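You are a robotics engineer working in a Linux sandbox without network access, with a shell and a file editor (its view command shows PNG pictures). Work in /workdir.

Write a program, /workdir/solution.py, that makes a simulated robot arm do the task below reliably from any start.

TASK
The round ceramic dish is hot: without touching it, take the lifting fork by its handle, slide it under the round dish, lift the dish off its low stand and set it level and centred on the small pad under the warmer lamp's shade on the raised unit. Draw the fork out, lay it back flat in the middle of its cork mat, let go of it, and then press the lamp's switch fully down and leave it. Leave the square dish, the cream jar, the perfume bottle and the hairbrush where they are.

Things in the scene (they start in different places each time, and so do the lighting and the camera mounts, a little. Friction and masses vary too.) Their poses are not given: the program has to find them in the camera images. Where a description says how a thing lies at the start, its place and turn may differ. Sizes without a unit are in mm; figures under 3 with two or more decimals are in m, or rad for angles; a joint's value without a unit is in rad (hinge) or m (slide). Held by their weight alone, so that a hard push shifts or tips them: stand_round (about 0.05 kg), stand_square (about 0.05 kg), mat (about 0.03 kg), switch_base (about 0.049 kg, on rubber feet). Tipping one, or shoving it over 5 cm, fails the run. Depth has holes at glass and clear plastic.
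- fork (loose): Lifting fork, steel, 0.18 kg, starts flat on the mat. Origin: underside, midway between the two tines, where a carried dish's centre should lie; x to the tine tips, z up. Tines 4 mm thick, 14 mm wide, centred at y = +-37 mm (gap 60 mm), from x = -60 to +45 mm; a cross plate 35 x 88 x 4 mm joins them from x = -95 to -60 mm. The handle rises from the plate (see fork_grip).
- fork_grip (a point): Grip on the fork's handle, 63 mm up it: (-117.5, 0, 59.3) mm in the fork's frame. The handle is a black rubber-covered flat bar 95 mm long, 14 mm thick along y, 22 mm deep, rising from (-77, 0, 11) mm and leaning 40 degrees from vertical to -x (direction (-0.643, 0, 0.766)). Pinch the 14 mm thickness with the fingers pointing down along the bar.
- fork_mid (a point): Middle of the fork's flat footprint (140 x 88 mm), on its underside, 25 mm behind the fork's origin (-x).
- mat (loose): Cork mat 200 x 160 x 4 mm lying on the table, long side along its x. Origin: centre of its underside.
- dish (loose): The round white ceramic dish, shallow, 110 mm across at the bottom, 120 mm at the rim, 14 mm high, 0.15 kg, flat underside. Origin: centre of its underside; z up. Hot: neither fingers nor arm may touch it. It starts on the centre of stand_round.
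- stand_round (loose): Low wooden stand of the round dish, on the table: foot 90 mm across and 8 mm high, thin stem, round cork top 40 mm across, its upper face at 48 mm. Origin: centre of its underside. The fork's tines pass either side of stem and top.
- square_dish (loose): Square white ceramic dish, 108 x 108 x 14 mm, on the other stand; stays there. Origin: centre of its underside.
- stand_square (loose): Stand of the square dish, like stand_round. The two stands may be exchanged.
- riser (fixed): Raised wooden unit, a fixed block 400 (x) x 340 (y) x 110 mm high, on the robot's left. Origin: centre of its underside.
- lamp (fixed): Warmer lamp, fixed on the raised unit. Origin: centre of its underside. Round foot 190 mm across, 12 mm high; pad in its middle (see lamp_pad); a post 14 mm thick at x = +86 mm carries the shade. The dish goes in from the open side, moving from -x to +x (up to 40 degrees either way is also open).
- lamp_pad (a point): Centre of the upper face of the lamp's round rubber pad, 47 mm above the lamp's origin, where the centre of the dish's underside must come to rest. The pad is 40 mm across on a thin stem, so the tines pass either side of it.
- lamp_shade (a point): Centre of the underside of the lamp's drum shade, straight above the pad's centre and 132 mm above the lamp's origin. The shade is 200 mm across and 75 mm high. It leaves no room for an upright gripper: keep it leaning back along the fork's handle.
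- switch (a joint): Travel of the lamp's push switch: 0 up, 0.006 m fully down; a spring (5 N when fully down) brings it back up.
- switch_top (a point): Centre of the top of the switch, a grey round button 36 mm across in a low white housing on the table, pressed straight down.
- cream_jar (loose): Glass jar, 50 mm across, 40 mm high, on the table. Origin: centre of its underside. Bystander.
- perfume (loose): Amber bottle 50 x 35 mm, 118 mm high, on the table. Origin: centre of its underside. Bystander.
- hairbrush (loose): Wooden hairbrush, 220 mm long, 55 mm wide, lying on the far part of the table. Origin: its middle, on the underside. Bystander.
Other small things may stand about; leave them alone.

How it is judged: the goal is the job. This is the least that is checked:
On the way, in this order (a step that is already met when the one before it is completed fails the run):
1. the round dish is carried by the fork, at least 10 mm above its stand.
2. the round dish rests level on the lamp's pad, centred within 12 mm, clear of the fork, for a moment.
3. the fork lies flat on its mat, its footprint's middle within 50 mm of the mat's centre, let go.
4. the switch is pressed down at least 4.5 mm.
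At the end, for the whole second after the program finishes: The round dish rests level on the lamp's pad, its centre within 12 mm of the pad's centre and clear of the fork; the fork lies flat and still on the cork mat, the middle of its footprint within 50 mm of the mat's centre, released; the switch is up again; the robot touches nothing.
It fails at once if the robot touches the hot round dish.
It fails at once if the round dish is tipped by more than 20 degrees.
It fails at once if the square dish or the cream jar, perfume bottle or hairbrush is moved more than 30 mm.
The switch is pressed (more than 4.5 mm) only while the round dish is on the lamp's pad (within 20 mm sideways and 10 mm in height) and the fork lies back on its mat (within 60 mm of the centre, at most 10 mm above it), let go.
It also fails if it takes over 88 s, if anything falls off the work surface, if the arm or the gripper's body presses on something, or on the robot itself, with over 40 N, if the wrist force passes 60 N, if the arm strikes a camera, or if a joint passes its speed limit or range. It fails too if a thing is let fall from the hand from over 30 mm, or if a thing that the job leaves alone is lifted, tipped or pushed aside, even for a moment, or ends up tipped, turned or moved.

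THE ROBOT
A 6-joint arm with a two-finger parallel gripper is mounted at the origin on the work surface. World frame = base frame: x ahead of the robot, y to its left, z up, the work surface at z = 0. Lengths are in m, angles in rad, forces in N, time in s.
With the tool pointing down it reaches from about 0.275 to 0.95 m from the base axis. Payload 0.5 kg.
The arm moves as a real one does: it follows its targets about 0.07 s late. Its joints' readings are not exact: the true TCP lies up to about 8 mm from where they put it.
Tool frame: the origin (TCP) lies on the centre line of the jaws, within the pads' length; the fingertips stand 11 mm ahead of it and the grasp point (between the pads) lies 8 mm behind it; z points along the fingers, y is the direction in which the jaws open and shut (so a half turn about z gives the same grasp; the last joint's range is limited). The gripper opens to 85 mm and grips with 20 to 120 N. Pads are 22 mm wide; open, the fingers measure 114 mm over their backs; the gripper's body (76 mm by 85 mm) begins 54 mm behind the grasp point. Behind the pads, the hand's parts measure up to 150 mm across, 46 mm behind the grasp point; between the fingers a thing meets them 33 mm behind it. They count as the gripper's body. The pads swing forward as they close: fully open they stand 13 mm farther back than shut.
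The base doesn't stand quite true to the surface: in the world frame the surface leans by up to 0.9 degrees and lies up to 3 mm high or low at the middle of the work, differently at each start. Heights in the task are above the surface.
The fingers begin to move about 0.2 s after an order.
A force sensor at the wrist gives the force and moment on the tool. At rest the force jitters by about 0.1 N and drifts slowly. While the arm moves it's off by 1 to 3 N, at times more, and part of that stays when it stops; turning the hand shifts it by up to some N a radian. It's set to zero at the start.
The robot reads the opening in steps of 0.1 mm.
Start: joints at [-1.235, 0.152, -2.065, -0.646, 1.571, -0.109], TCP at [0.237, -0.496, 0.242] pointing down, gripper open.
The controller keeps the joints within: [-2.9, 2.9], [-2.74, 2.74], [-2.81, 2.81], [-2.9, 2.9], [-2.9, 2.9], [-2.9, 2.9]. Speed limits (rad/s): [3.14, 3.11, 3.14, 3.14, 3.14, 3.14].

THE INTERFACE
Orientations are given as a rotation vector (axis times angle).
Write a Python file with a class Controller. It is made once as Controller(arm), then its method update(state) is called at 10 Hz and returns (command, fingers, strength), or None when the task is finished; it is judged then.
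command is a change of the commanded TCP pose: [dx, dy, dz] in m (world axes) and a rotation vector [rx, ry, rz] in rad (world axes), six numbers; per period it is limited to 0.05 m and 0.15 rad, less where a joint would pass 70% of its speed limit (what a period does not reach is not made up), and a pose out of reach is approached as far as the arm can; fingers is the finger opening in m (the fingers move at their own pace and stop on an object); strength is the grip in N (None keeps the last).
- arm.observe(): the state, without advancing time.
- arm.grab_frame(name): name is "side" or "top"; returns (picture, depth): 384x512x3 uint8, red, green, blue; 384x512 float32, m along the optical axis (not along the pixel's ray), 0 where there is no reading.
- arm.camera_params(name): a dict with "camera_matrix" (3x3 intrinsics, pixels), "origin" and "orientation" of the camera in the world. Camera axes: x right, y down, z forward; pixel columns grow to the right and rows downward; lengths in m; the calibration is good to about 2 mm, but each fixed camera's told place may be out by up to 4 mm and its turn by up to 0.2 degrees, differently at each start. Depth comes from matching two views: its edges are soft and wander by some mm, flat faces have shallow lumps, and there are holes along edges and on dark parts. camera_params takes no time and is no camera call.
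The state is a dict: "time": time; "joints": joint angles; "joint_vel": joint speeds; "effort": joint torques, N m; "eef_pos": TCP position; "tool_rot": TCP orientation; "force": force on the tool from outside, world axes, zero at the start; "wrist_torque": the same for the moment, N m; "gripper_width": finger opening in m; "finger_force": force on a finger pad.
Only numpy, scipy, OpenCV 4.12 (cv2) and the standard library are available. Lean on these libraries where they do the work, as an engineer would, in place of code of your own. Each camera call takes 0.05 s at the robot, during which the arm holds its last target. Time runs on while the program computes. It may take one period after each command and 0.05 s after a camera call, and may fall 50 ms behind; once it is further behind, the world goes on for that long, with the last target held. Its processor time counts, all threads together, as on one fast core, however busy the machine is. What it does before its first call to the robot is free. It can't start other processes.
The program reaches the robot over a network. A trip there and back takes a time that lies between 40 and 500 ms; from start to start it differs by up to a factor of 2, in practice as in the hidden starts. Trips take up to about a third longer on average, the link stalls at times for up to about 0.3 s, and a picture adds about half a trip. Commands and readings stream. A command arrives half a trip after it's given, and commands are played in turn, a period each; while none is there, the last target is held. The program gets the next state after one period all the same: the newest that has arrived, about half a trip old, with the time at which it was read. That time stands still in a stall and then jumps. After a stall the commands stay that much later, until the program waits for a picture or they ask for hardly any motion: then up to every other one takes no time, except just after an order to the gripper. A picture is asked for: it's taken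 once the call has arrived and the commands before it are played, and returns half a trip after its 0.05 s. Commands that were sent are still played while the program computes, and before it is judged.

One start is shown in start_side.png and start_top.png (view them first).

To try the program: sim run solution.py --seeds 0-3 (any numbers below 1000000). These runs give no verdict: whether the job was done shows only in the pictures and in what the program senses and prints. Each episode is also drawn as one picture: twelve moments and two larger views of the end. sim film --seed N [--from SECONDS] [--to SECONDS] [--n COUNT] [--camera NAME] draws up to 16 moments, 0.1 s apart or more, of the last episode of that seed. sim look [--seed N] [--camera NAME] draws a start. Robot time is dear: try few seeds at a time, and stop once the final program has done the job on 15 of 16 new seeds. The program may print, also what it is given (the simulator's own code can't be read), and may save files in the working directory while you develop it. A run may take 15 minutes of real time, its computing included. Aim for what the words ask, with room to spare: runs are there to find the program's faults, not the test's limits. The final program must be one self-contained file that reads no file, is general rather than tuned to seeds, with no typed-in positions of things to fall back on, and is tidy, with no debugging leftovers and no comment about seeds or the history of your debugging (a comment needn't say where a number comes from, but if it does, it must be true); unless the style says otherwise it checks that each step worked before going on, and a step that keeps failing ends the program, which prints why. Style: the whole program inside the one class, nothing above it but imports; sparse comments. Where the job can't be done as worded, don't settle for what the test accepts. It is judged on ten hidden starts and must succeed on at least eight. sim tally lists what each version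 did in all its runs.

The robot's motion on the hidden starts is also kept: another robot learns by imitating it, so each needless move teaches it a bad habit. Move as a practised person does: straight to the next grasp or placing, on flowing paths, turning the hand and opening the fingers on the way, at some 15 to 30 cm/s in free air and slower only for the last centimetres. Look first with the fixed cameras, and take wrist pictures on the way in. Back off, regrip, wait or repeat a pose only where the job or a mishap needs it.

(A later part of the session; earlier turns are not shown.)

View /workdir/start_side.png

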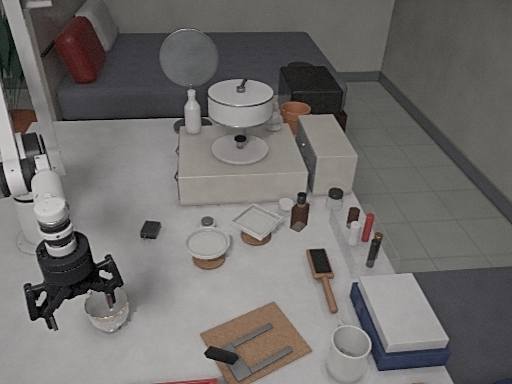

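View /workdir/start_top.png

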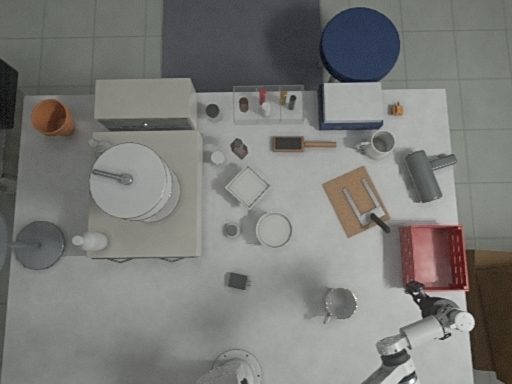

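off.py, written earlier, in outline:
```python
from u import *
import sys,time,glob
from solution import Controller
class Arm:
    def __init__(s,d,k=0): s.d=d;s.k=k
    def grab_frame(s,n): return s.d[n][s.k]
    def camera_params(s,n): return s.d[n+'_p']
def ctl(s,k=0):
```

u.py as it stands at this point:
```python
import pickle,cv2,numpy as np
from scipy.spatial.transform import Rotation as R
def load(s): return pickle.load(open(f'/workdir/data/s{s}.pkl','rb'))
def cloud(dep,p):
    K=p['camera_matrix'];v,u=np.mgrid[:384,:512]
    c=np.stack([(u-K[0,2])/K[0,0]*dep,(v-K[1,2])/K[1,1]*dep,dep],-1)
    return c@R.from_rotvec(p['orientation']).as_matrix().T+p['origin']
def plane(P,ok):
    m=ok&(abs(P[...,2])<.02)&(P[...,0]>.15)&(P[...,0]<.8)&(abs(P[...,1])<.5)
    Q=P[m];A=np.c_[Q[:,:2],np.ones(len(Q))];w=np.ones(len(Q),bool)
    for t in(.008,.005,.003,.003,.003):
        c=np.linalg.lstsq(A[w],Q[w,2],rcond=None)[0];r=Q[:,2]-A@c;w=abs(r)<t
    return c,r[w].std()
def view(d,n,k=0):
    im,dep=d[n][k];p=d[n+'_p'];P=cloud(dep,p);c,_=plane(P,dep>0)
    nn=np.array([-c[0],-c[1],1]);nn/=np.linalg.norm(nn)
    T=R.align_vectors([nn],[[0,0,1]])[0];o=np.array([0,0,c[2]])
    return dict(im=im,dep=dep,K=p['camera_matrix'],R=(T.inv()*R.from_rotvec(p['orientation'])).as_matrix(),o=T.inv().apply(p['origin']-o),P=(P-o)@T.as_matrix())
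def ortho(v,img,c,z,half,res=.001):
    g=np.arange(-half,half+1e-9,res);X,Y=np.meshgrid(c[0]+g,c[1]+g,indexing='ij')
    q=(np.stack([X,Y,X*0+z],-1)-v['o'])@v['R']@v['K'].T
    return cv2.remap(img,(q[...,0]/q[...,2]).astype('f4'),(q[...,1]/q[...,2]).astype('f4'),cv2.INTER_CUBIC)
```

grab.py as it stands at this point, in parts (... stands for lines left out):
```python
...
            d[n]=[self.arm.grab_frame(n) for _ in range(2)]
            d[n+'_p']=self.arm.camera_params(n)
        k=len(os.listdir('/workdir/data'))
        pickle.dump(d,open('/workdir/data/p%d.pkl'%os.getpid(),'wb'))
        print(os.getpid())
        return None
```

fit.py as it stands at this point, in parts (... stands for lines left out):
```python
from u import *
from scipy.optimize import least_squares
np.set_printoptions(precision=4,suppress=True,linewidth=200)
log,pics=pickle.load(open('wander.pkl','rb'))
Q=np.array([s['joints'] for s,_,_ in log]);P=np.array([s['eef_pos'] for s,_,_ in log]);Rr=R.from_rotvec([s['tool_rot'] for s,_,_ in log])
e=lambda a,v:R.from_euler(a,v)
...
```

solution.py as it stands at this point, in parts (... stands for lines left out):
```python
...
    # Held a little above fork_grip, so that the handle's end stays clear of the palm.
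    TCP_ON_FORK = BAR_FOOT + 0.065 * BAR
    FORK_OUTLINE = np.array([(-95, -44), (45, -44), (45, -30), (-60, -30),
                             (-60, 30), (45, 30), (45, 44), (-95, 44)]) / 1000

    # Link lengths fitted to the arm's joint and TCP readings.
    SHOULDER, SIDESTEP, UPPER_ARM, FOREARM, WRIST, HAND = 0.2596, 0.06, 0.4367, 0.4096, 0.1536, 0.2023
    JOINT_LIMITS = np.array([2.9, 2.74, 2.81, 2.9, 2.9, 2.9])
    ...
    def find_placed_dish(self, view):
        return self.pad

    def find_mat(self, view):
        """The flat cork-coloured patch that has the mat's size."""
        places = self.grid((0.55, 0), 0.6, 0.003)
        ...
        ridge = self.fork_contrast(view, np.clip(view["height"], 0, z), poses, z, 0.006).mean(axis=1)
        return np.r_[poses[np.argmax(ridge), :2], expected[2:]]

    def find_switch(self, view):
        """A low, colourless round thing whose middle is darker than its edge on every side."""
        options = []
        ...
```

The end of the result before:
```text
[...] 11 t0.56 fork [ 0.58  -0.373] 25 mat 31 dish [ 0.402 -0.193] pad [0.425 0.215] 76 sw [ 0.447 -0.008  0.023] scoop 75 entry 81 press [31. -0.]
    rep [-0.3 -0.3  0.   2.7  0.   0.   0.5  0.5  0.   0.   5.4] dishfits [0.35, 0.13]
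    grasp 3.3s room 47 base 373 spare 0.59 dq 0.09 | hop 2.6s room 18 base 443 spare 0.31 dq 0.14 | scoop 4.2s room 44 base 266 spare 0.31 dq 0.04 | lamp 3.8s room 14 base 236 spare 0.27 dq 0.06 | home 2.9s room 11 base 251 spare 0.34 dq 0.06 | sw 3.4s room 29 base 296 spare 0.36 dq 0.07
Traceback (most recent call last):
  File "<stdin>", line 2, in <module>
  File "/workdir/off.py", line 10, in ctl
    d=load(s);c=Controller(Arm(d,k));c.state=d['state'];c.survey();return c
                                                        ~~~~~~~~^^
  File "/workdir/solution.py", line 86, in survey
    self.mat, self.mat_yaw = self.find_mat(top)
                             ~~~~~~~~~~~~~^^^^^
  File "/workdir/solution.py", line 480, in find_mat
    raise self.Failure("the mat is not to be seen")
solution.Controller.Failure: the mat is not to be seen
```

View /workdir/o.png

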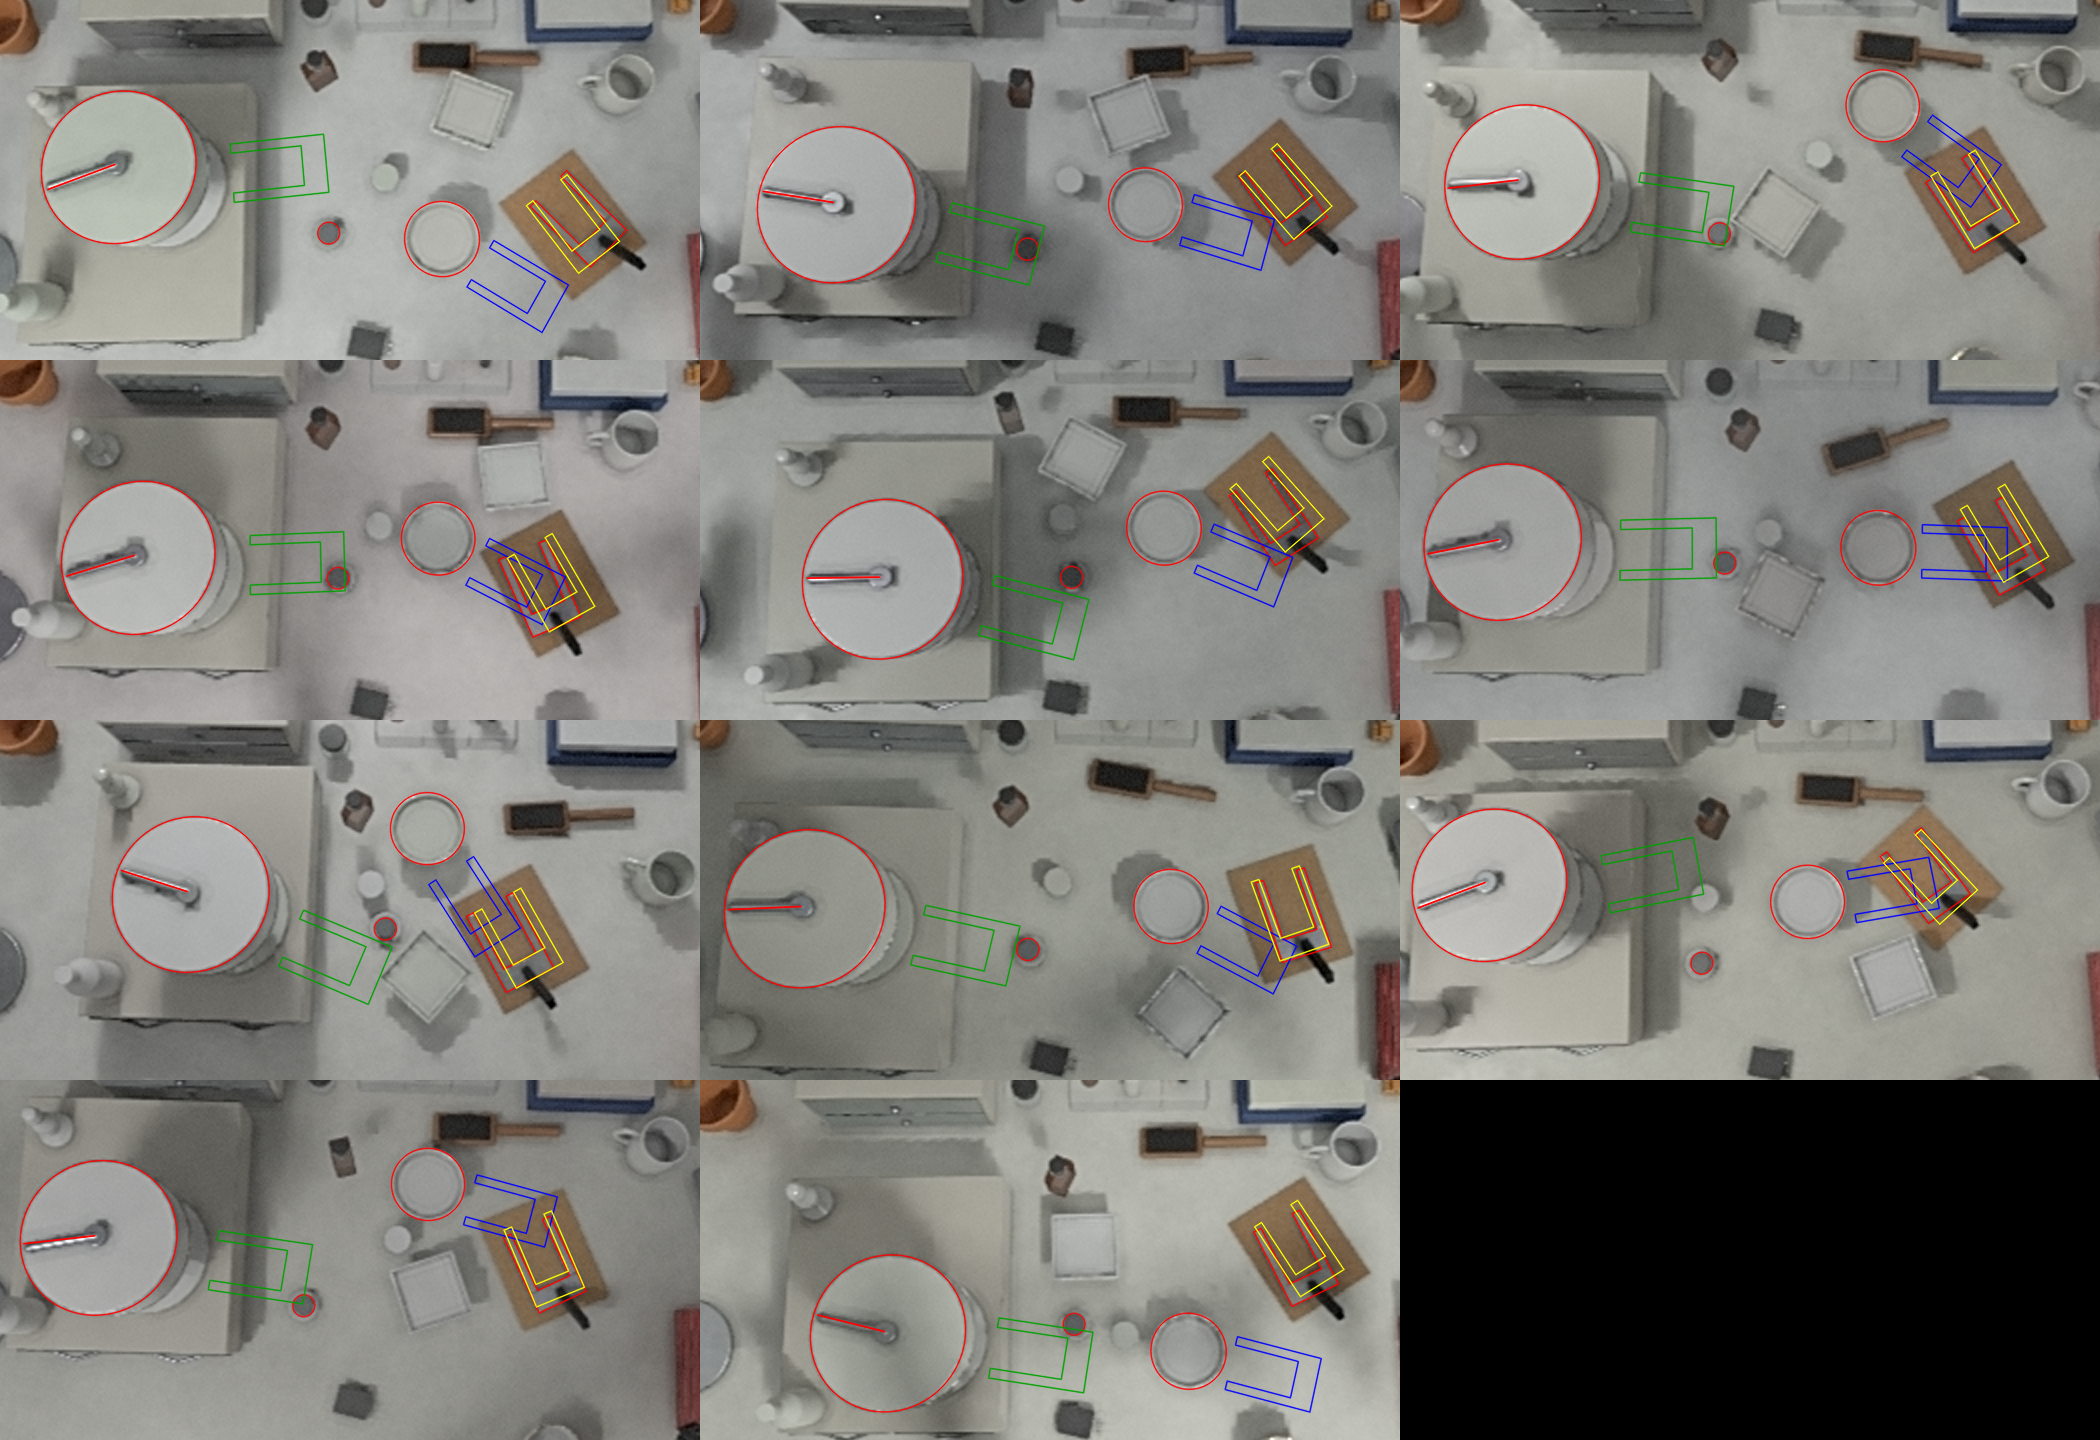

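```bash
cd /workdir; python3 - <<'E'
s=open('solution.py').read()
a=s.index('    def find_mat(');b=s.index('    def find_switch(')
s=s[:a]+'''    def placed(self, xy, poses):
        """Table xy of a thing's own points, for one or several (x, y, yaw) of the thing."""
        moved = (xy[..., 0] + 1j * xy[..., 1]) * np.exp(1j * poses[..., 2:]) + poses[..., :1] + 1j * poses[..., 1:2]
        return np.stack([moved.real, moved.imag], axis=-1)

    def contrast(self, view, image, outline, poses, z, gap):
        """Inside minus outside of the image all along an anticlockwise outline, for each pose."""
        points, inward = [], []
        for start, end in zip(outline[:-1], outline[1:]):
            length = np.linalg.norm(end - start)
            for along in np.arange(0.003, length - 0.002, 0.005):
                points.append(start + along * (end - start) / length)
                inward.append(np.array([start[1] - end[1], end[0] - start[0]]) / length)
        inside, outside = (self.read(view, image, self.placed(points + side * gap * np.array(inward), poses), z)
                           for side in (1, -1))
        return inside - outside

    def pose_grid(self, pose, half, cell, degrees):
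        places = self.grid(pose, half, cell).reshape(-1, 2)
        return np.c_[np.repeat(places, len(degrees), axis=0), np.tile(pose[2] + np.radians(degrees), len(places))]

    def fit_outline(self, view, image, outline, poses, z):
        """The (x, y, yaw) near one of the poses at which the outline stands out most, and by how much."""
        for gap, cell, turn in ((0.006, 0.002, 1.5), (0.003, 0.0006, 0.4), (0.003, None, None)):
            scores = self.contrast(view, image, outline, poses, z, gap).mean(axis=1)
            best = poses[np.argmax(scores)]
            if cell:
                poses = self.pose_grid(best, 4 * cell, cell, turn * np.arange(-3, 4))
        return best, scores.max()

    def find_mat(self, view):
        places = self.grid((0.55, 0), 0.6, 0.006)
        flat = np.abs(cv2.medianBlur(view["height"], 5)) < 0.014
        cork = flat & (view["warmth"] > 0.09) & (view["warmth"] < 0.28)
        density = ndimage.gaussian_filter(self.read(view, cork, places, self.MAT_TOP), 11)
        poses = self.pose_grid(np.r_[places.reshape(-1, 2)[np.argmax(density)], 0], 0.032, 0.008, np.arange(0, 180, 6))
        mat, score = self.fit_outline(view, cork, self.MAT_OUTLINE, poses, self.MAT_TOP)
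        if score < 0.3:
            raise self.Failure("the mat is not to be seen")
        return mat[:2], mat[2]

    def find_fork(self, view):
        """The fork lying on the mat, as bare steel against cork."""
        poses = self.pose_grid(np.r_[self.mat, self.mat_yaw], 0.036, 0.006, np.r_[-30:31:6, 150:211:6])
        poses[:, :2] += 0.025 * np.c_[np.cos(poses[:, 2]), np.sin(poses[:, 2])]
        fork, score = self.fit_outline(view, -view["warmth"], self.FORK_OUTLINE, poses, self.MAT_TOP + 0.003)
        if score < 0.04:
            raise self.Failure("the fork is not to be seen on its mat")
        return np.r_[fork[:2], self.MAT_TOP, self.wrap(fork[2])]

    def find_held_fork(self, view, expected):
        z = expected[2] + 0.004
        poses = self.pose_grid(expected[[0, 1, 3]], 0.018, 0.001, [0])
        ridge = self.contrast(view, np.clip(view["height"], 0, z), self.FORK_OUTLINE, poses, z, 0.006).mean(axis=1)
        return np.r_[poses[np.argmax(ridge), :2], expected[2:]]

'''+s[b:]
s=s.replace('''(-95, 44)]) / 1000
''','''(-95, 44)]) / 1000
    MAT_OUTLINE = np.array([(-100, -80), (100, -80), (100, 80), (-100, 80), (-100, -80)]) / 1000
''')
open('solution.py','w').write(s)
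E
sed -i 's/on_fork/placed/' off.py
cat > tail.py <<'E'

import pickle, os, time
_Base = Controller
class _Arm:
    def __init__(s, arm, o): s.a=arm; s.o=o
    def camera_params(s,n): return s.a.camera_params(n)
    def observe(s): return s.a.observe()
    def grab_frame(s,n):
        f=s.a.grab_frame(n); s.o.frames.append(dict(n=n,f=f,p=s.a.camera_params(n),pose=s.o.pose,k=len(s.o.log))); return f
class Controller(_Base):
    def __init__(s, arm):
        s.frames=[]; s.log=[]; _Base.__init__(s,_Arm(arm,s))
    def update(s, st):
        r=_Base.update(s,st)
        g=s.steps.gi_yieldfrom
        s.log.append((st,s.pose,s.fingers,g.__name__ if g else ''))
        if r is None:
            v={k:x for k,x in s.__dict__.items() if isinstance(x,(np.ndarray,float,dict,Rotation))}
            pickle.dump(dict(v=v,log=s.log,frames=s.frames),open('/workdir/data/p%d.pkl'%os.getpid(),'wb')); print('pid',os.getpid())
        return r
E
cat > go.sh <<'E'
cat solution.py tail.py > dev.py; sim run dev.py --seeds $1 > log; cat log
python3 - <<'F'
import re,os
for b in re.split(r'\n(?=seed \d+:)',open('/workdir/log').read()):
    m=re.search(r'seed (\d+):.*?pid (\d+)',b,re.S)
    if m: os.rename(f'/workdir/data/p{m[2]}.pkl',f'/workdir/data/r{m[1]}.pkl')
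F
E
export OMP_NUM_THREADS=1 OPENBLAS_NUM_THREADS=1; python3 off.py 0 1 2 3 4 5 6 7 8 9 10 11 | grep -v '^ '
python3 - <<'E'
from off import *
c=ctl(0);log,_=pickle.load(open('wander.pkl','rb'))
P=np.array([np.r_[s['eef_pos'],(R.from_rotvec(s['tool_rot'])*R.from_euler('x',np.pi)).as_euler('ZYX')] for s,_,_ in log])
print(abs(c.solve_arm(P)[0]-[s['joints'] for s,_,_ in log]).max(0))
E
bash go.sh 1
```

```text
0 t0.71 fork [ 0.635 -0.32 ] 28 mat 26 dish [ 0.51 -0.19] pad [0.458 0.294] 96 sw [0.508 0.049 0.021] scoop 88 entry 91 press [40. -0.]
1 t0.56 fork [ 0.507 -0.343] 43 mat 35 dish [ 0.456 -0.128] pad [0.542 0.301] 110 sw [0.471 0.058 0.021] scoop 58 entry 95 press [35. -0.]
2 t0.59 fork [ 0.56  -0.376] 34 mat 41 dish [ 0.516 -0.151] pad [0.486 0.264] 82 sw [0.443 0.04  0.023] scoop 74 entry 77 press [41. -0.]
3 t0.51 fork [ 0.524 -0.321] 35 mat 31 dish [ 0.655 -0.181] pad [0.495 0.305] 98 sw [0.442 0.083 0.025] scoop 55 entry 83 press [-44.  -0.]
4 t0.65 fork [ 0.506 -0.281] 24 mat 28 dish [ 0.558 -0.119] pad [0.494 0.278] 108 sw [0.495 0.047 0.023] scoop 64 entry 93 press [28. -0.]
5 t0.67 fork [ 0.606 -0.354] 31 mat 39 dish [ 0.561 -0.176] pad [0.466 0.204] 90 sw [ 0.486 -0.026  0.021] scoop 66 entry 75 press [39. -0.]
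6 t0.74 fork [ 0.578 -0.402] 29 mat 30 dish [ 0.545 -0.204] pad [0.522 0.298] 102 sw [0.52  0.046 0.021] scoop 89 entry 92 press [60. -0.]
7 t0.54 fork [ 0.513 -0.222] 29 mat 29 dish [ 0.667 -0.092] pad [0.515 0.209] 74 sw [ 0.506 -0.028  0.021] scoop 34 entry 69 press [44. -0.]
8 t0.75 fork [ 0.563 -0.404] 18 mat 19 dish [ 0.542 -0.199] pad [0.501 0.292] 94 sw [0.469 0.031 0.023] scoop 63 entry 79 press [19. -0.]
9 t0.72 fork [ 0.625 -0.268] 33 mat 41 dish [ 0.557 -0.081] pad [0.556 0.333] 110 sw [0.464 0.097 0.02 ] scoop 98 entry 100 press [41. -0.]
10 t0.69 fork [ 0.552 -0.315] 26 mat 23 dish [ 0.652 -0.124] pad [0.523 0.307] 98 sw [0.45  0.076 0.02 ] scoop 76 entry 83 press [23. -0.]
11 t0.58 fork [ 0.58  -0.373] 25 mat 32 dish [ 0.402 -0.193] pad [0.425 0.215] 76 sw [ 0.447 -0.008  0.023] scoop 75 entry 81 press [32. -0.]
[0. 0. 0. 0. 0. 0.]
seed 1: ran (28.09 s, 0.8 s of it while the program computed)
  peaks (forces smoothed over 0.04 s; joint_speed as a share of its limit): {'wrist_N': 22.99, 'joint_speed': 0.29}
  printed:
    Done: the dish is on the pad, the fork on its mat and the switch was pressed.
    pid 4407
seed 1 drawn, picture: /workdir/pics/film_14_1.png
1 run
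```

View /workdir/pics/film_14_1.png

```bash
cd /workdir; cat > lg.py <<'E'
from u import *
import sys
from solution import Controller
np.set_printoptions(precision=2,suppress=True,linewidth=200)
r=pickle.load(open(f'data/r{sys.argv[1]}.pkl','rb'));v=r['v'];print(v['fork_error']*1000)
for i,(s,p,f,n) in enumerate(r['log']):
    if len(sys.argv)>2 and n not in sys.argv[2:]: continue
    if n!='press_switch' and i%2: continue
    e=v['tilt'].inv().apply(s['eef_pos']-v['origin']);rt=R.from_rotvec(s['tool_rot'])
    print(i,n[:6],'%.2f'%s['time'],(p[:3]*1000).round(1),(e*1000).round(1),s['force'],rt.inv().apply(s['wrist_torque']),'%.1f %.0f'%(s['gripper_width']*1000,s['finger_force']))
E
python3 lg.py 1
```

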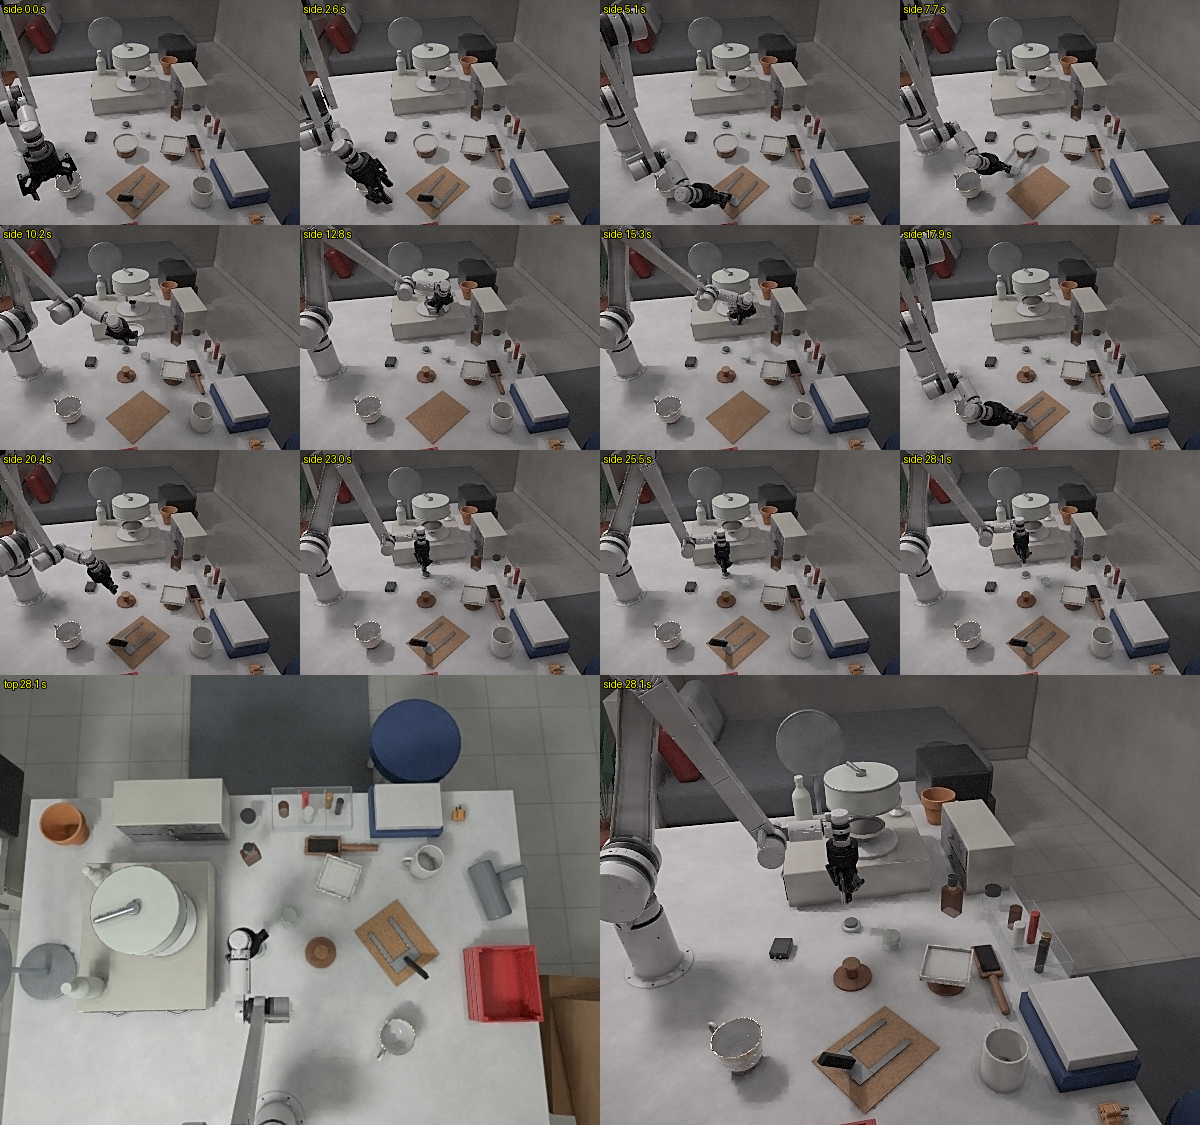

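```text
[-5.  9.  0.  0.]
0 take_f 0.00 [ 233.3 -496.   239.2] [ 233.2 -496.   239.3] [0. 0. 0.] [-0.   -0.01 -0.  ] 85.4 0
2 take_f 1.05 [ 237.9 -494.9  235.8] [ 233.2 -496.   239.3] [ 0.07 -0.09 -0.06] [ 0. -0. -0.] 85.4 0
4 take_f 1.27 [ 249.7 -492.1  227. ] [ 234.6 -498.1  240.8] [0.17 0.24 0.74] [-0.02  0.01  0.01] 73.2 0
6 take_f 1.43 [ 262.9 -489.   217.2] [ 241.  -496.4  237.9] [ 2.51  1.58 -1.24] [-0.02 -0.04  0.  ] 55.0 0
8 take_f 1.67 [ 276.1 -485.9  207.3] [ 256.1 -492.4  226.2] [-1.52  2.21  0.11] [ 0.01 -0.08 -0.01] 55.0 0
10 take_f 1.87 [ 289.4 -482.8  197.5] [ 269.4 -489.3  216.3] [-0.23  1.37  3.75] [ 0.02 -0.11 -0.03] 55.0 0
12 take_f 2.07 [ 302.6 -479.7  187.7] [ 282.6 -486.2  206.3] [-0.09  1.68  0.36] [ 0.01 -0.14 -0.01] 55.0 0
14 take_f 2.26 [ 315.8 -476.5  177.8] [ 296.6 -482.5  196.8] [1.99 2.62 0.53] [ 0.01 -0.19 -0.02] 55.0 0
16 take_f 2.47 [ 329.  -473.4  168. ] [ 311.5 -477.1  185.5] [0.36 0.73 0.66] [ 0.   -0.22 -0.01] 55.0 0
18 take_f 2.66 [ 342.3 -470.3  158.2] [ 323.6 -472.3  174.6] [0.34 1.96 2.59] [ 0.01 -0.25 -0.03] 55.0 0
20 take_f 2.86 [ 355.5 -467.2  148.3] [ 336.8 -469.3  164.8] [ 0.66  2.4  -0.22] [ 0.02 -0.29 -0.04] 55.0 0
22 take_f 3.06 [ 368.7 -464.   138.5] [ 349.1 -466.7  154.9] [-0.94  0.86 -0.3 ] [ 0.01 -0.3  -0.04] 55.0 0
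24 take_f 3.27 [ 381.6 -458.6  125.9] [ 360.6 -465.4  144.9] [-0.44  2.27 -0.14] [-0.01 -0.36 -0.04] 55.0 0
26 take_f 3.46 [ 394.  -448.5  107.6] [ 372.9 -462.4  135.5] [-1.03  1.53  1.45] [-0.   -0.39 -0.04] 55.0 0
28 take_f 3.67 [ 404.7 -438.5   90.1] [ 386.5 -454.7  119.4] [-2.    2.64 -0.85] [ 0.05 -0.42 -0.04] 55.0 0
30 take_f 3.86 [ 412.8 -430.9   76.9] [ 399.7 -446.4  102. ] [-1.21  2.12 -0.14] [-0.01 -0.4  -0.05] 55.0 0
32 take_f 4.06 [ 418.7 -425.4   67.3] [ 409.1 -436.7   85.8] [-0.04  2.53  0.9 ] [-0.   -0.41 -0.02] 55.0 0
34 take_f 4.27 [ 420.2 -424.    64.8] [ 416.4 -428.7   72.5] [0.16 1.55 0.89] [-0.01 -0.41 -0.05] 55.0 0
36 take_f 4.45 [ 420.2 -424.    64.8] [ 419.9 -424.8   66. ] [-0.94  1.77  0.86] [-0.   -0.41 -0.04] 55.0 0
38 take_f 4.67 [ 420.2 -424.    64.8] [ 420.4 -424.6   65.6] [-0.86  1.56  0.72] [ 0.   -0.4  -0.05] 55.0 0
40 take_f 4.87 [ 420.2 -424.    64.8] [ 420.4 -424.6   65.6] [-0.56  1.65  0.65] [ 0.01 -0.41 -0.03] 46.7 0
42 take_f 5.03 [ 420.2 -424.    64.8] [ 420.5 -424.7   65.7] [-0.62  1.34  0.96] [-0.07 -0.38 -0.02] 21.7 0
44 scoop_ 5.27 [ 420.1 -424.    66.5] [ 421.  -424.7   66.1] [-0.98  2.96  4.56] [ 0.02  0.15 -0.19] 12.6 107
46 scoop_ 5.45 [ 415.9 -419.8   78.1] [ 421.  -424.7   66.1] [-0.98  2.71  4.44] [ 0.03  0.15 -0.18] 12.6 107
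48 scoop_ 5.67 [ 396.9 -400.8   94.9] [ 418.6 -421.9   67.6] [-0.68  0.84 -2.44] [-0.04 -0.87 -0.03] 12.6 107
50 scoop_ 5.87 [ 365.7 -368.8   99.8] [ 409.9 -409.9   85.7] [ 0.5   1.28 -0.83] [-0.1  -0.74 -0.04] 12.6 107
52 scoop_ 6.05 [ 341.6 -343.5   93.1] [ 386.7 -386.4   98.7] [ 0.16 -0.    0.87] [-0.04 -0.73 -0.02] 12.6 107
54 scoop_ 6.26 [ 330.9 -331.9   85.9] [ 355.1 -353.9   98.5] [-0.9   3.45  0.56] [ 0.09 -0.74 -0.05] 12.6 107
56 scoop_ 6.47 [ 329.3 -330.2   84.8] [ 336.4 -334.4   89.5] [-1.22  2.15 -2.09] [ 0.05 -0.77 -0.04] 12.6 107
58 scoop_ 6.97 [ 331.  -328.    84.8] [ 329.5 -330.6   85.5] [-0.86  2.01 -0.85] [-0.   -0.76 -0.04] 12.6 107
60 scoop_ 7.15 [ 341.3 -314.4   84.8] [ 329.6 -330.8   85.6] [-0.82  2.06 -1.  ] [-0.01 -0.77 -0.05] 12.6 107
62 scoop_ 7.38 [ 356.7 -293.9   84.8] [ 335.2 -322.9   85.4] [-2.35  1.02 -1.02] [ 0.   -0.81 -0.03] 12.6 107
64 scoop_ 7.56 [ 372.4 -273.2   84.8] [ 349.2 -304.2   85.4] [-1.78  1.21 -1.74] [ 0.01 -0.77 -0.04] 12.6 107
66 scoop_ 7.78 [ 386.4 -254.3   84.8] [ 366.2 -281.6   85.4] [-1.37  0.94 -0.33] [ 0.03 -0.78 -0.04] 12.6 107
68 scoop_ 7.97 [ 394.3 -242.8   85.1] [ 381.5 -262.2   86.5] [-0.57  2.53 -0.46] [ 0.   -0.75 -0.04] 12.6 107
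70 scoop_ 8.16 [ 397.4 -237.9   89.3] [ 391.5 -249.1   87.5] [ 0.22  1.78 -1.31] [-0.02 -0.73 -0.05] 12.6 107
72 scoop_ 8.38 [ 397.7 -237.3   98.7] [ 396.4 -240.    86.9] [-0.93  1.78 -0.03] [-0.03 -0.74 -0.04] 12.6 107
74 scoop_ 8.54 [ 397.7 -237.3  108.7] [ 397.3 -237.4   90.5] [-1.31  2.54 -2.29] [-0.01 -0.78 -0.05] 12.6 107
76 scoop_ 8.77 [ 397.7 -237.3  121.9] [ 396.6 -236.2  102.7] [-0.48  1.67 -1.28] [-0.   -0.77 -0.05] 12.6 107
78 scoop_ 8.97 [ 397.9 -237.1  144.4] [ 396.8 -236.5  114. ] [-1.59  1.19 -3.8 ] [-0.03 -1.2  -0.04] 12.6 107
80 scoop_ 9.18 [ 403.6 -229.2  167.3] [ 397.3 -237.1  132.2] [-0.45  2.15 -3.37] [-0.02 -1.2  -0.04] 12.6 107
82 scoop_ 9.37 [ 420.  -206.3  184.4] [ 399.  -235.4  156. ] [-1.75  0.13 -2.74] [ 0.01 -1.23 -0.03] 12.6 107
84 scoop_ 9.57 [ 438.8 -180.   200.2] [ 410.4 -219.7  177.3] [-1.24  3.23 -1.13] [ 0.   -1.2  -0.04] 12.6 107
86 scoop_ 9.78 [ 457.7 -153.5  215.2] [ 428.7 -193.5  192.7] [-1.28  0.97 -1.62] [-0.01 -1.18 -0.05] 12.6 107
88 scoop_ 9.97 [ 477.2 -125.2  222.9] [ 446.8 -168.2  207.7] [-2.02  1.97 -4.34] [-0.   -1.15 -0.04] 12.6 107
90 scoop_ 10.15 [497.3 -95.5 224.3] [ 464.4 -143.6  220.1] [-1.04  1.09 -0.95] [ 0.01 -1.18 -0.04] 12.6 107
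92 scoop_ 10.38 [517.4 -65.7 225.2] [ 486.9 -111.1  228.3] [-0.34  1.31 -2.46] [ 0.   -1.15 -0.04] 12.6 107
94 scoop_ 10.56 [537.5 -35.8 226.2] [505.  -83.6 228.6] [-1.51  0.08 -4.74] [ 0.01 -1.16 -0.04] 12.6 107
96 scoop_ 10.78 [557.3  -6.5 227.1] [526.8 -51.3 229.7] [-2.61  3.53 -3.06] [ 0.   -1.16 -0.05] 12.6 107
98 scoop_ 10.97 [569.6  11.8 227.7] [546.9 -21.5 230.8] [-0.35  1.34 -1.6 ] [-0.   -1.16 -0.04] 12.6 107
100 scoop_ 11.18 [571.3  14.3 227.8] [564.8   4.5 231.2] [-1.46  2.21 -2.34] [-0.09 -1.07 -0.04] 12.6 107
102 place_ 11.71 [571.   17.  227.8] [571.2  14.  228.8] [-1.01  1.51 -2.83] [-0.03 -1.15 -0.04] 12.6 107
104 place_ 11.90 [569.1  34.  227.8] [571.2  14.2 228.4] [-1.33  1.67 -2.28] [-0.01 -1.18 -0.03] 12.6 107
106 place_ 12.08 [566.2  59.5 227.8] [572.9  21.7 229. ] [ 0.2   1.   -3.95] [-0.08 -1.19 -0.04] 12.6 107
108 place_ 12.31 [563.2  85.3 227.8] [567.7  49.4 227. ] [-0.52  1.64 -3.42] [ 0.01 -1.17 -0.03] 12.6 107
110 place_ 12.50 [560.3 111.2 227.8] [564.7  74.5 228.3] [-2.3   1.8  -1.19] [-0.   -1.18 -0.04] 12.6 107
112 place_ 12.71 [557.4 136.9 227.8] [562.1  97.8 228.5] [-1.64  0.38 -0.95] [-0.02 -1.17 -0.05] 12.6 107
114 place_ 12.91 [555.  158.3 227.8] [558.9 123.8 228.4] [ 0.03  1.73 -2.67] [-0.   -1.18 -0.04] 12.6 107
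116 place_ 13.11 [553.9 169.3 227.7] [556.1 148.6 229.7] [-1.38  3.71 -2.06] [-0.   -1.11 -0.04] 12.6 107
118 place_ 13.29 [553.4 174.7 225.5] [554.6 163.7 231.1] [-0.83  2.86 -2.67] [-0.01 -1.12 -0.04] 12.6 107
120 place_ 13.50 [553.4 175.7 219.3] [553.9 171.8 228.8] [-1.69  1.98 -2.77] [-0.   -1.15 -0.03] 12.6 107
122 place_ 13.71 [553.4 175.7 212.3] [553.6 175.  223.7] [-1.52  1.78 -3.22] [-0.   -1.15 -0.03] 12.6 107
124 place_ 13.90 [553.4 175.7 205.4] [553.5 175.1 216.6] [-0.93  1.66 -2.88] [ 0.01 -1.18 -0.04] 12.6 107
126 place_ 14.10 [553.5 174.  199.5] [554.  175.3 210.5] [-1.31  2.02 -0.73] [-0.01 -0.77 -0.04] 12.6 108
128 place_ 14.29 [554.2 165.7 197.8] [553.6 175.4 203.5] [-1.3   2.2  -0.63] [-0.01 -0.77 -0.04] 12.6 108
130 place_ 14.49 [556.1 144.1 197.8] [553.3 173.7 199.2] [-1.54  3.03 -1.83] [ 0.01 -0.73 -0.04] 12.6 108
132 place_ 14.71 [559.1 109.8 197.8] [552.9 157.8 194.8] [-1.22  3.09 -0.84] [-0.02 -0.68 -0.03] 12.6 108
134 place_ 14.91 [562.4  72.7 198.8] [555.4 127.7 194.2] [-0.6   1.43 -0.14] [-0.03 -0.75 -0.04] 12.6 108
136 place_ 15.10 [563.5  27.6 205. ] [558.6  93.2 194.6] [-1.84  0.68 -0.81] [-0.04 -0.76 -0.04] 12.6 108
138 place_ 15.30 [551.6 -22.8 206.5] [561.6  53.4 197.6] [-1.66  3.6  -2.64] [-0.03 -0.74 -0.04] 12.6 108
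140 place_ 15.50 [532.1 -72.9 202.7] [559.9   4.5 204.7] [-0.3   2.41 -1.72] [-0.02 -0.77 -0.04] 12.6 108
142 place_ 15.71 [ 512.3 -123.   198.7] [543.8 -46.8 204.5] [-3.05  1.31 -2.57] [ 0.05 -0.81 -0.04] 12.6 108
144 place_ 15.90 [ 492.5 -173.1  194.7] [526.3 -90.3 200.7] [-0.79  1.48 -3.28] [-0.   -0.78 -0.05] 12.6 108
146 place_ 16.11 [ 472.7 -223.1  190.7] [ 505.4 -142.7  196.6] [-3.39 -0.08 -3.02] [-0.01 -0.77 -0.04] 12.6 108
148 place_ 16.31 [ 453.  -273.2  186.7] [ 485.6 -192.8  193.1] [-0.23  4.05 -1.13] [-0.   -0.79 -0.05] 12.6 108
150 place_ 16.50 [ 433.4 -322.9  181.5] [ 466.9 -241.2  192.5] [-1.73  1.1  -1.7 ] [-0.01 -0.75 -0.04] 12.6 108
152 place_ 16.69 [ 416.3 -367.8  162.9] [ 446.5 -287.6  187. ] [ 0.95  1.48 -0.81] [-0.02 -0.76 -0.04] 12.6 108
154 place_ 16.91 [ 405.4 -397.9  130.4] [ 425.4 -339.3  177.6] [ 0.44  1.1  -0.63] [-0.   -0.75 -0.03] 12.6 108
156 place_ 17.10 [ 403.1 -404.2   96. ] [ 410.7 -379.3  154.4] [-1.15  2.04 -1.26] [-0.03 -0.76 -0.04] 12.6 108
158 place_ 17.29 [ 403.1 -404.3   74. ] [ 402.5 -400.9  120.9] [-0.28  0.81 -1.73] [-0.01 -0.8  -0.05] 12.6 108
160 place_ 17.50 [ 403.1 -404.3   66.5] [ 402.3 -405.3   88.2] [-0.17  2.19 -2.07] [-0.02 -0.78 -0.03] 12.6 108
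162 place_ 17.71 [ 403.1 -404.3   64.8] [ 402.7 -405.2   71.2] [-0.1   2.79 -2.04] [ 0.01 -0.77 -0.05] 12.6 108
164 return 17.90 [ 403.1 -404.3   64.8] [ 403.  -405.3   66.9] [-0.65  2.21 -0.98] [ 0.01 -0.7  -0.06] 12.6 108
166 press_ 18.75 [ 402.8 -404.4   65.1] [ 403.2 -405.2   65.7] [-0.73  1.69  1.01] [-0.01 -0.4  -0.04] 55.0 0
167 press_ 18.84 [ 401.1 -405.7   67.7] [ 403.1 -405.2   65.7] [-0.91  1.95  0.93] [ 0.   -0.4  -0.04] 55.0 0
168 press_ 18.96 [ 396.3 -409.    74.6] [ 403.1 -405.2   65.7] [-0.54  1.59  0.85] [ 0.   -0.41 -0.04] 55.0 0
169 press_ 19.06 [ 388.6 -414.3   85.8] [ 402.9 -405.    65.5] [-0.94  1.38  0.89] [-0.02 -0.39 -0.04] 55.0 0
170 press_ 19.16 [ 379.9 -419.7   99.1] [ 401.1 -404.    65.5] [-1.18  1.19 -0.52] [ 0.01 -0.41 -0.04] 55.0 0
171 press_ 19.26 [ 373.6 -419.5  111.5] [ 395.7 -407.    72.9] [ 0.56  0.8  -0.2 ] [-0.01 -0.41 -0.03] 55.0 0
172 press_ 19.35 [ 372.1 -408.9  122. ] [ 388.1 -411.1   83.4] [-1.06  1.96 -0.31] [-0.   -0.43 -0.04] 55.0 0
173 press_ 19.46 [ 375.2 -388.6  130.5] [ 379.  -416.5   98.2] [-0.43  0.74  0.74] [ 0.01 -0.44 -0.03] 55.0 0
174 press_ 19.56 [ 380.4 -363.9  138.2] [ 374.5 -418.6  112.9] [0.75 1.   0.14] [-0.06 -0.35 -0.04] 55.0 0
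175 press_ 19.66 [ 385.8 -338.5  145.4] [ 371.9 -409.6  123.7] [-3.93 -0.21  1.24] [-0.03 -0.48 -0.05] 55.0 0
176 press_ 19.75 [ 391.3 -312.9  150.7] [ 374.2 -390.5  131. ] [-1.5  -0.89  1.35] [-0.01 -0.41 -0.03] 55.0 0
177 press_ 19.85 [ 396.9 -286.9  153.3] [ 379.3 -365.2  138.4] [-1.04  1.59  0.08] [ 0.01 -0.37 -0.03] 55.0 0
178 press_ 19.96 [ 402.6 -260.6  153.4] [ 385.5 -337.3  145.9] [-0.49  2.41  1.43] [ 0.   -0.34 -0.04] 55.0 0
179 press_ 20.05 [ 408.2 -234.3  152.7] [ 390.8 -313.9  150.9] [-1.83  2.35  0.94] [-0.01 -0.31 -0.03] 45.5 0
180 press_ 20.16 [ 413.9 -207.9  151.8] [ 397.1 -285.8  153.7] [-1.71  3.    2.78] [ 0.   -0.3  -0.03] 29.3 0
181 press_ 20.25 [ 419.6 -181.5  151. ] [ 402.  -262.5  153.7] [0.43 3.46 0.92] [ 0.01 -0.28 -0.03] 15.4 0
182 press_ 20.36 [ 425.2 -155.1  150.2] [ 408.  -235.3  152.6] [-0.54  2.16  1.35] [-0.   -0.25 -0.04] 0.5 0
183 press_ 20.45 [ 430.9 -128.7  149.3] [ 413.2 -210.9  151.6] [ 1.55  3.14 -2.28] [ 0.01 -0.22 -0.05] 0.0 0
184 press_ 20.56 [ 436.6 -102.3  148.5] [ 419.4 -182.3  150.7] [-0.49  1.55  0.54] [ 0.01 -0.2  -0.03] 0.0 0
185 press_ 20.65 [442.2 -75.9 147.7] [ 424.7 -158.1  149.9] [-0.88  2.19 -0.45] [-0.01 -0.16 -0.05] 0.0 0
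186 press_ 20.73 [447.9 -49.6 146.8] [ 430.  -136.4  149.7] [0.34 1.68 0.62] [ 0.   -0.13 -0.05] 0.0 0
187 press_ 20.86 [453.5 -23.4 145.3] [ 434.8 -102.2  146.8] [-0.71  0.69  0.53] [ 0.03 -0.11 -0.04] 0.0 0
188 press_ 20.96 [458.9   1.8 140.8] [439.5 -75.5 145.5] [-0.96  1.84 -0.96] [ 0.01 -0.08 -0.04] 0.0 0
189 press_ 21.06 [463.9  24.9 131.4] [445.8 -49.6 146.5] [-0.66  1.92  0.34] [ 0.   -0.04 -0.05] 0.0 0
190 press_ 21.16 [467.8  43.1 117.6] [452.4 -23.7 146.5] [ 0.9   3.42 -0.83] [ 0.03  0.   -0.04] 0.0 0
191 press_ 21.25 [470.1  53.7 101.1] [458.   -0.7 143.1] [-0.62  1.64 -1.11] [ 0.03  0.03 -0.04] 0.0 0
192 press_ 21.36 [470.9  57.5  83.7] [463.   24.  132.8] [ 0.5   2.64 -0.16] [ 0.05  0.05 -0.04] 0.0 0
193 press_ 21.46 [471.   58.   66.9] [466.6  41.6 118.6] [0.05 3.44 1.05] [ 0.06  0.07 -0.04] 0.0 0
194 press_ 21.55 [471.   58.   54.2] [468.4  51.4 103.1] [-1.33  4.01  0.25] [ 0.07  0.05 -0.03] 0.0 0
195 press_ 21.64 [471.   58.   47.6] [470.   55.4  87.6] [ 1.13  3.03 -0.12] [ 0.04  0.05 -0.04] 0.0 0
196 press_ 21.75 [471.   58.   45.7] [472.   56.1  71.4] [0.4  1.28 0.25] [ 0.    0.05 -0.03] 0.0 0
197 press_ 21.85 [471.   58.   45.6] [472.3  56.1  57.8] [0.88 1.47 0.77] [ 0.01  0.03 -0.04] 0.0 0
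198 press_ 21.96 [471.   58.   45.6] [472.1  56.   49.3] [ 0.32  2.57 -0.63] [-0.    0.03 -0.04] 0.0 0
199 press_ 22.06 [471.   58.   45.6] [471.8  56.4  47.2] [ 0.4   2.34 -0.37] [ 0.01  0.02 -0.04] 0.0 0
200 press_ 22.16 [471.   58.   45.6] [471.9  56.9  47.3] [ 0.45  2.65 -0.01] [ 0.02  0.03 -0.04] 0.0 0
201 press_ 22.26 [471.   58.   45.6] [471.8  57.2  47.3] [0.64 2.77 0.15] [ 0.    0.02 -0.04] 0.0 0
202 press_ 22.36 [471.   58.   45.6] [471.7  57.4  47.3] [0.35 2.42 0.26] [ 0.01  0.02 -0.04] 0.0 0
203 press_ 22.46 [471.   58.   45.6] [471.6  57.5  47.1] [0.61 2.24 0.19] [ 0.01  0.02 -0.03] 0.0 0
204 press_ 22.56 [471.  58.  45.] [471.4  57.5  46.7] [0.62 2.38 0.4 ] [ 0.01  0.03 -0.03] 0.0 0
205 press_ 22.65 [471.   58.   44.4] [471.2  57.5  46.4] [0.01 2.34 0.2 ] [ 0.02  0.03 -0.04] 0.0 0
206 press_ 22.76 [471.   58.   43.8] [471.2  57.5  46.3] [0.26 2.41 0.48] [ 0.01  0.02 -0.05] 0.0 0
207 press_ 22.85 [471.   58.   43.2] [471.2  57.5  45.9] [0.56 2.56 0.15] [ 0.01  0.03 -0.04] 0.0 0
208 press_ 22.96 [471.   58.   42.6] [471.1  57.5  45.1] [0.34 2.87 0.59] [ 0.01  0.03 -0.04] 0.0 0
209 press_ 23.05 [471.  58.  42.] [471.1  57.5  44.4] [ 0.17  2.89 -0.08] [ 0.01  0.04 -0.05] 0.0 0
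210 press_ 23.15 [471.   58.   41.4] [471.1  57.5  43.8] [-0.05  2.53  0.3 ] [ 0.01  0.02 -0.05] 0.0 0
211 press_ 23.26 [471.   58.   40.8] [471.1  57.5  43.2] [0.43 2.71 0.07] [ 0.    0.03 -0.04] 0.0 0
212 press_ 23.36 [471.   58.   40.2] [471.   57.5  42.6] [0.07 2.65 0.36] [ 0.01  0.03 -0.04] 0.0 0
213 press_ 23.45 [471.   58.   39.6] [471.   57.5  42. ] [0.2  2.82 0.31] [ 0.01  0.02 -0.04] 0.0 0
214 press_ 23.55 [471.  58.  39.] [471.   57.5  41.4] [0.32 2.66 0.38] [ 0.01  0.02 -0.06] 0.0 0
215 press_ 23.66 [471.   58.   38.4] [471.   57.5  40.8] [0.1  2.21 0.2 ] [ 0.01  0.03 -0.05] 0.0 0
216 press_ 23.76 [471.   58.   37.8] [470.9  57.5  40.2] [0.35 2.6  0.31] [ 0.01  0.03 -0.04] 0.0 0
217 press_ 23.86 [471.   58.   37.2] [470.9  57.5  39.5] [0.04 2.64 0.24] [ 0.02  0.03 -0.04] 0.0 0
218 press_ 23.96 [471.   58.   36.6] [470.9  57.5  38.9] [0.53 2.7  0.2 ] [ 0.01  0.04 -0.04] 0.0 0
219 press_ 24.06 [471.  58.  36.] [470.9  57.5  38.4] [-0.36  2.68  1.43] [ 0.08 -0.07 -0.03] -0.0 1
220 press_ 24.16 [471.   58.   35.4] [470.9  57.5  37.9] [-0.57  2.45  2.21] [ 0.08 -0.04 -0.03] -0.0 1
221 press_ 24.25 [471.   58.   34.8] [470.9  57.5  37.3] [0.07 2.51 2.76] [ 0.06 -0.02 -0.03] -0.0 1
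222 press_ 24.36 [471.   58.   34.2] [470.9  57.5  36.7] [0.26 2.31 2.57] [ 0.03  0.03 -0.03] -0.0 1
223 press_ 24.45 [471.   58.   33.6] [470.9  57.5  36.1] [0.42 2.61 3.3 ] [ 0.01  0.08 -0.04] -0.0 1
224 press_ 24.56 [471.  58.  33.] [470.9  57.5  35.5] [0.58 2.75 3.27] [-0.03  0.15 -0.03] -0.0 2
225 press_ 24.64 [471.   58.   32.4] [470.9  57.5  35. ] [1.27 2.75 3.27] [-0.07  0.2  -0.04] 0.0 2
226 press_ 24.76 [471.   58.   31.8] [470.8  57.5  34.3] [2.09 3.03 3.72] [-0.13  0.29 -0.04] 0.0 2
227 press_ 24.86 [471.   58.   31.2] [470.8  57.5  33.7] [2.27 2.64 4.8 ] [-0.16  0.32 -0.04] 0.0 2
228 press_ 24.96 [471.   58.   30.6] [470.8  57.5  33. ] [2.24 2.7  4.67] [-0.15  0.28 -0.03] 0.0 2
229 press_ 25.05 [471.   58.   30.6] [470.9  57.5  32.6] [-3.19  2.71 12.95] [ 0.42 -0.52 -0.03] -0.0 6
230 press_ 25.15 [471.   58.   30.6] [471.1  57.6  32.5] [-5.62  2.99 17.8 ] [ 0.78 -0.92 -0.01] -0.0 9
231 press_ 25.26 [471.   58.   30.6] [471.5  57.6  32.4] [-6.78  3.1  22.35] [ 0.93 -1.11 -0.01] -0.0 11
232 press_ 25.36 [471.   58.   30.6] [471.5  57.6  32.4] [-6.8   3.29 22.01] [ 0.91 -1.09 -0.  ] -0.0 11
233 press_ 25.46 [471.   58.   30.6] [471.5  57.6  32.4] [-6.84  3.14 22.06] [ 0.91 -1.08 -0.  ] -0.0 11
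234 press_ 25.56 [471.   58.   30.6] [471.5  57.6  32.4] [-6.69  3.18 22.05] [ 0.9  -1.09  0.  ] -0.0 11
235 press_ 25.65 [471.   58.   30.9] [471.5  57.6  32.4] [-6.67  3.31 22.06] [ 0.92 -1.09 -0.  ] -0.0 11
236 press_ 25.76 [471.   58.   33.3] [471.5  57.6  32.4] [-6.82  3.08 22.21] [ 0.92 -1.08  0.01] -0.0 11
237 press_ 25.86 [471.   58.   39.8] [471.5  57.6  32.4] [-6.85  3.24 21.93] [ 0.92 -1.09  0.  ] -0.0 11
238 press_ 25.95 [471.   58.   50.4] [471.5  57.6  32.4] [-6.71  3.4  22.3 ] [ 0.92 -1.09 -0.  ] -0.0 11
239 press_ 26.06 [471.   58.   63.1] [471.2  57.5  32.8] [4.7  2.22 5.68] [-0.28  0.41 -0.02] 0.0 3
240 press_ 26.15 [471.   58.   75.4] [470.   57.5  36.1] [1.55 1.95 1.56] [-0.12  0.23 -0.05] 0.0 1
241 press_ 26.24 [471.   58.   84.9] [469.6  57.5  44.8] [ 1.5   1.91 -1.03] [ 0.    0.03 -0.04] 0.0 0
242 press_ 26.34 [471.  58.  90.] [470.   57.5  57.9] [ 0.76  2.97 -0.58] [ 0.01  0.02 -0.04] 0.0 0
243 press_ 26.43 [471.   58.   91.5] [469.7  57.5  69.7] [ 0.1   2.17 -1.04] [ 0.01  0.04 -0.04] 0.0 0
244 press_ 26.55 [471.   58.   91.6] [469.   57.5  81.5] [-0.75  1.96 -0.41] [ 0.    0.01 -0.03] 0.0 0
```

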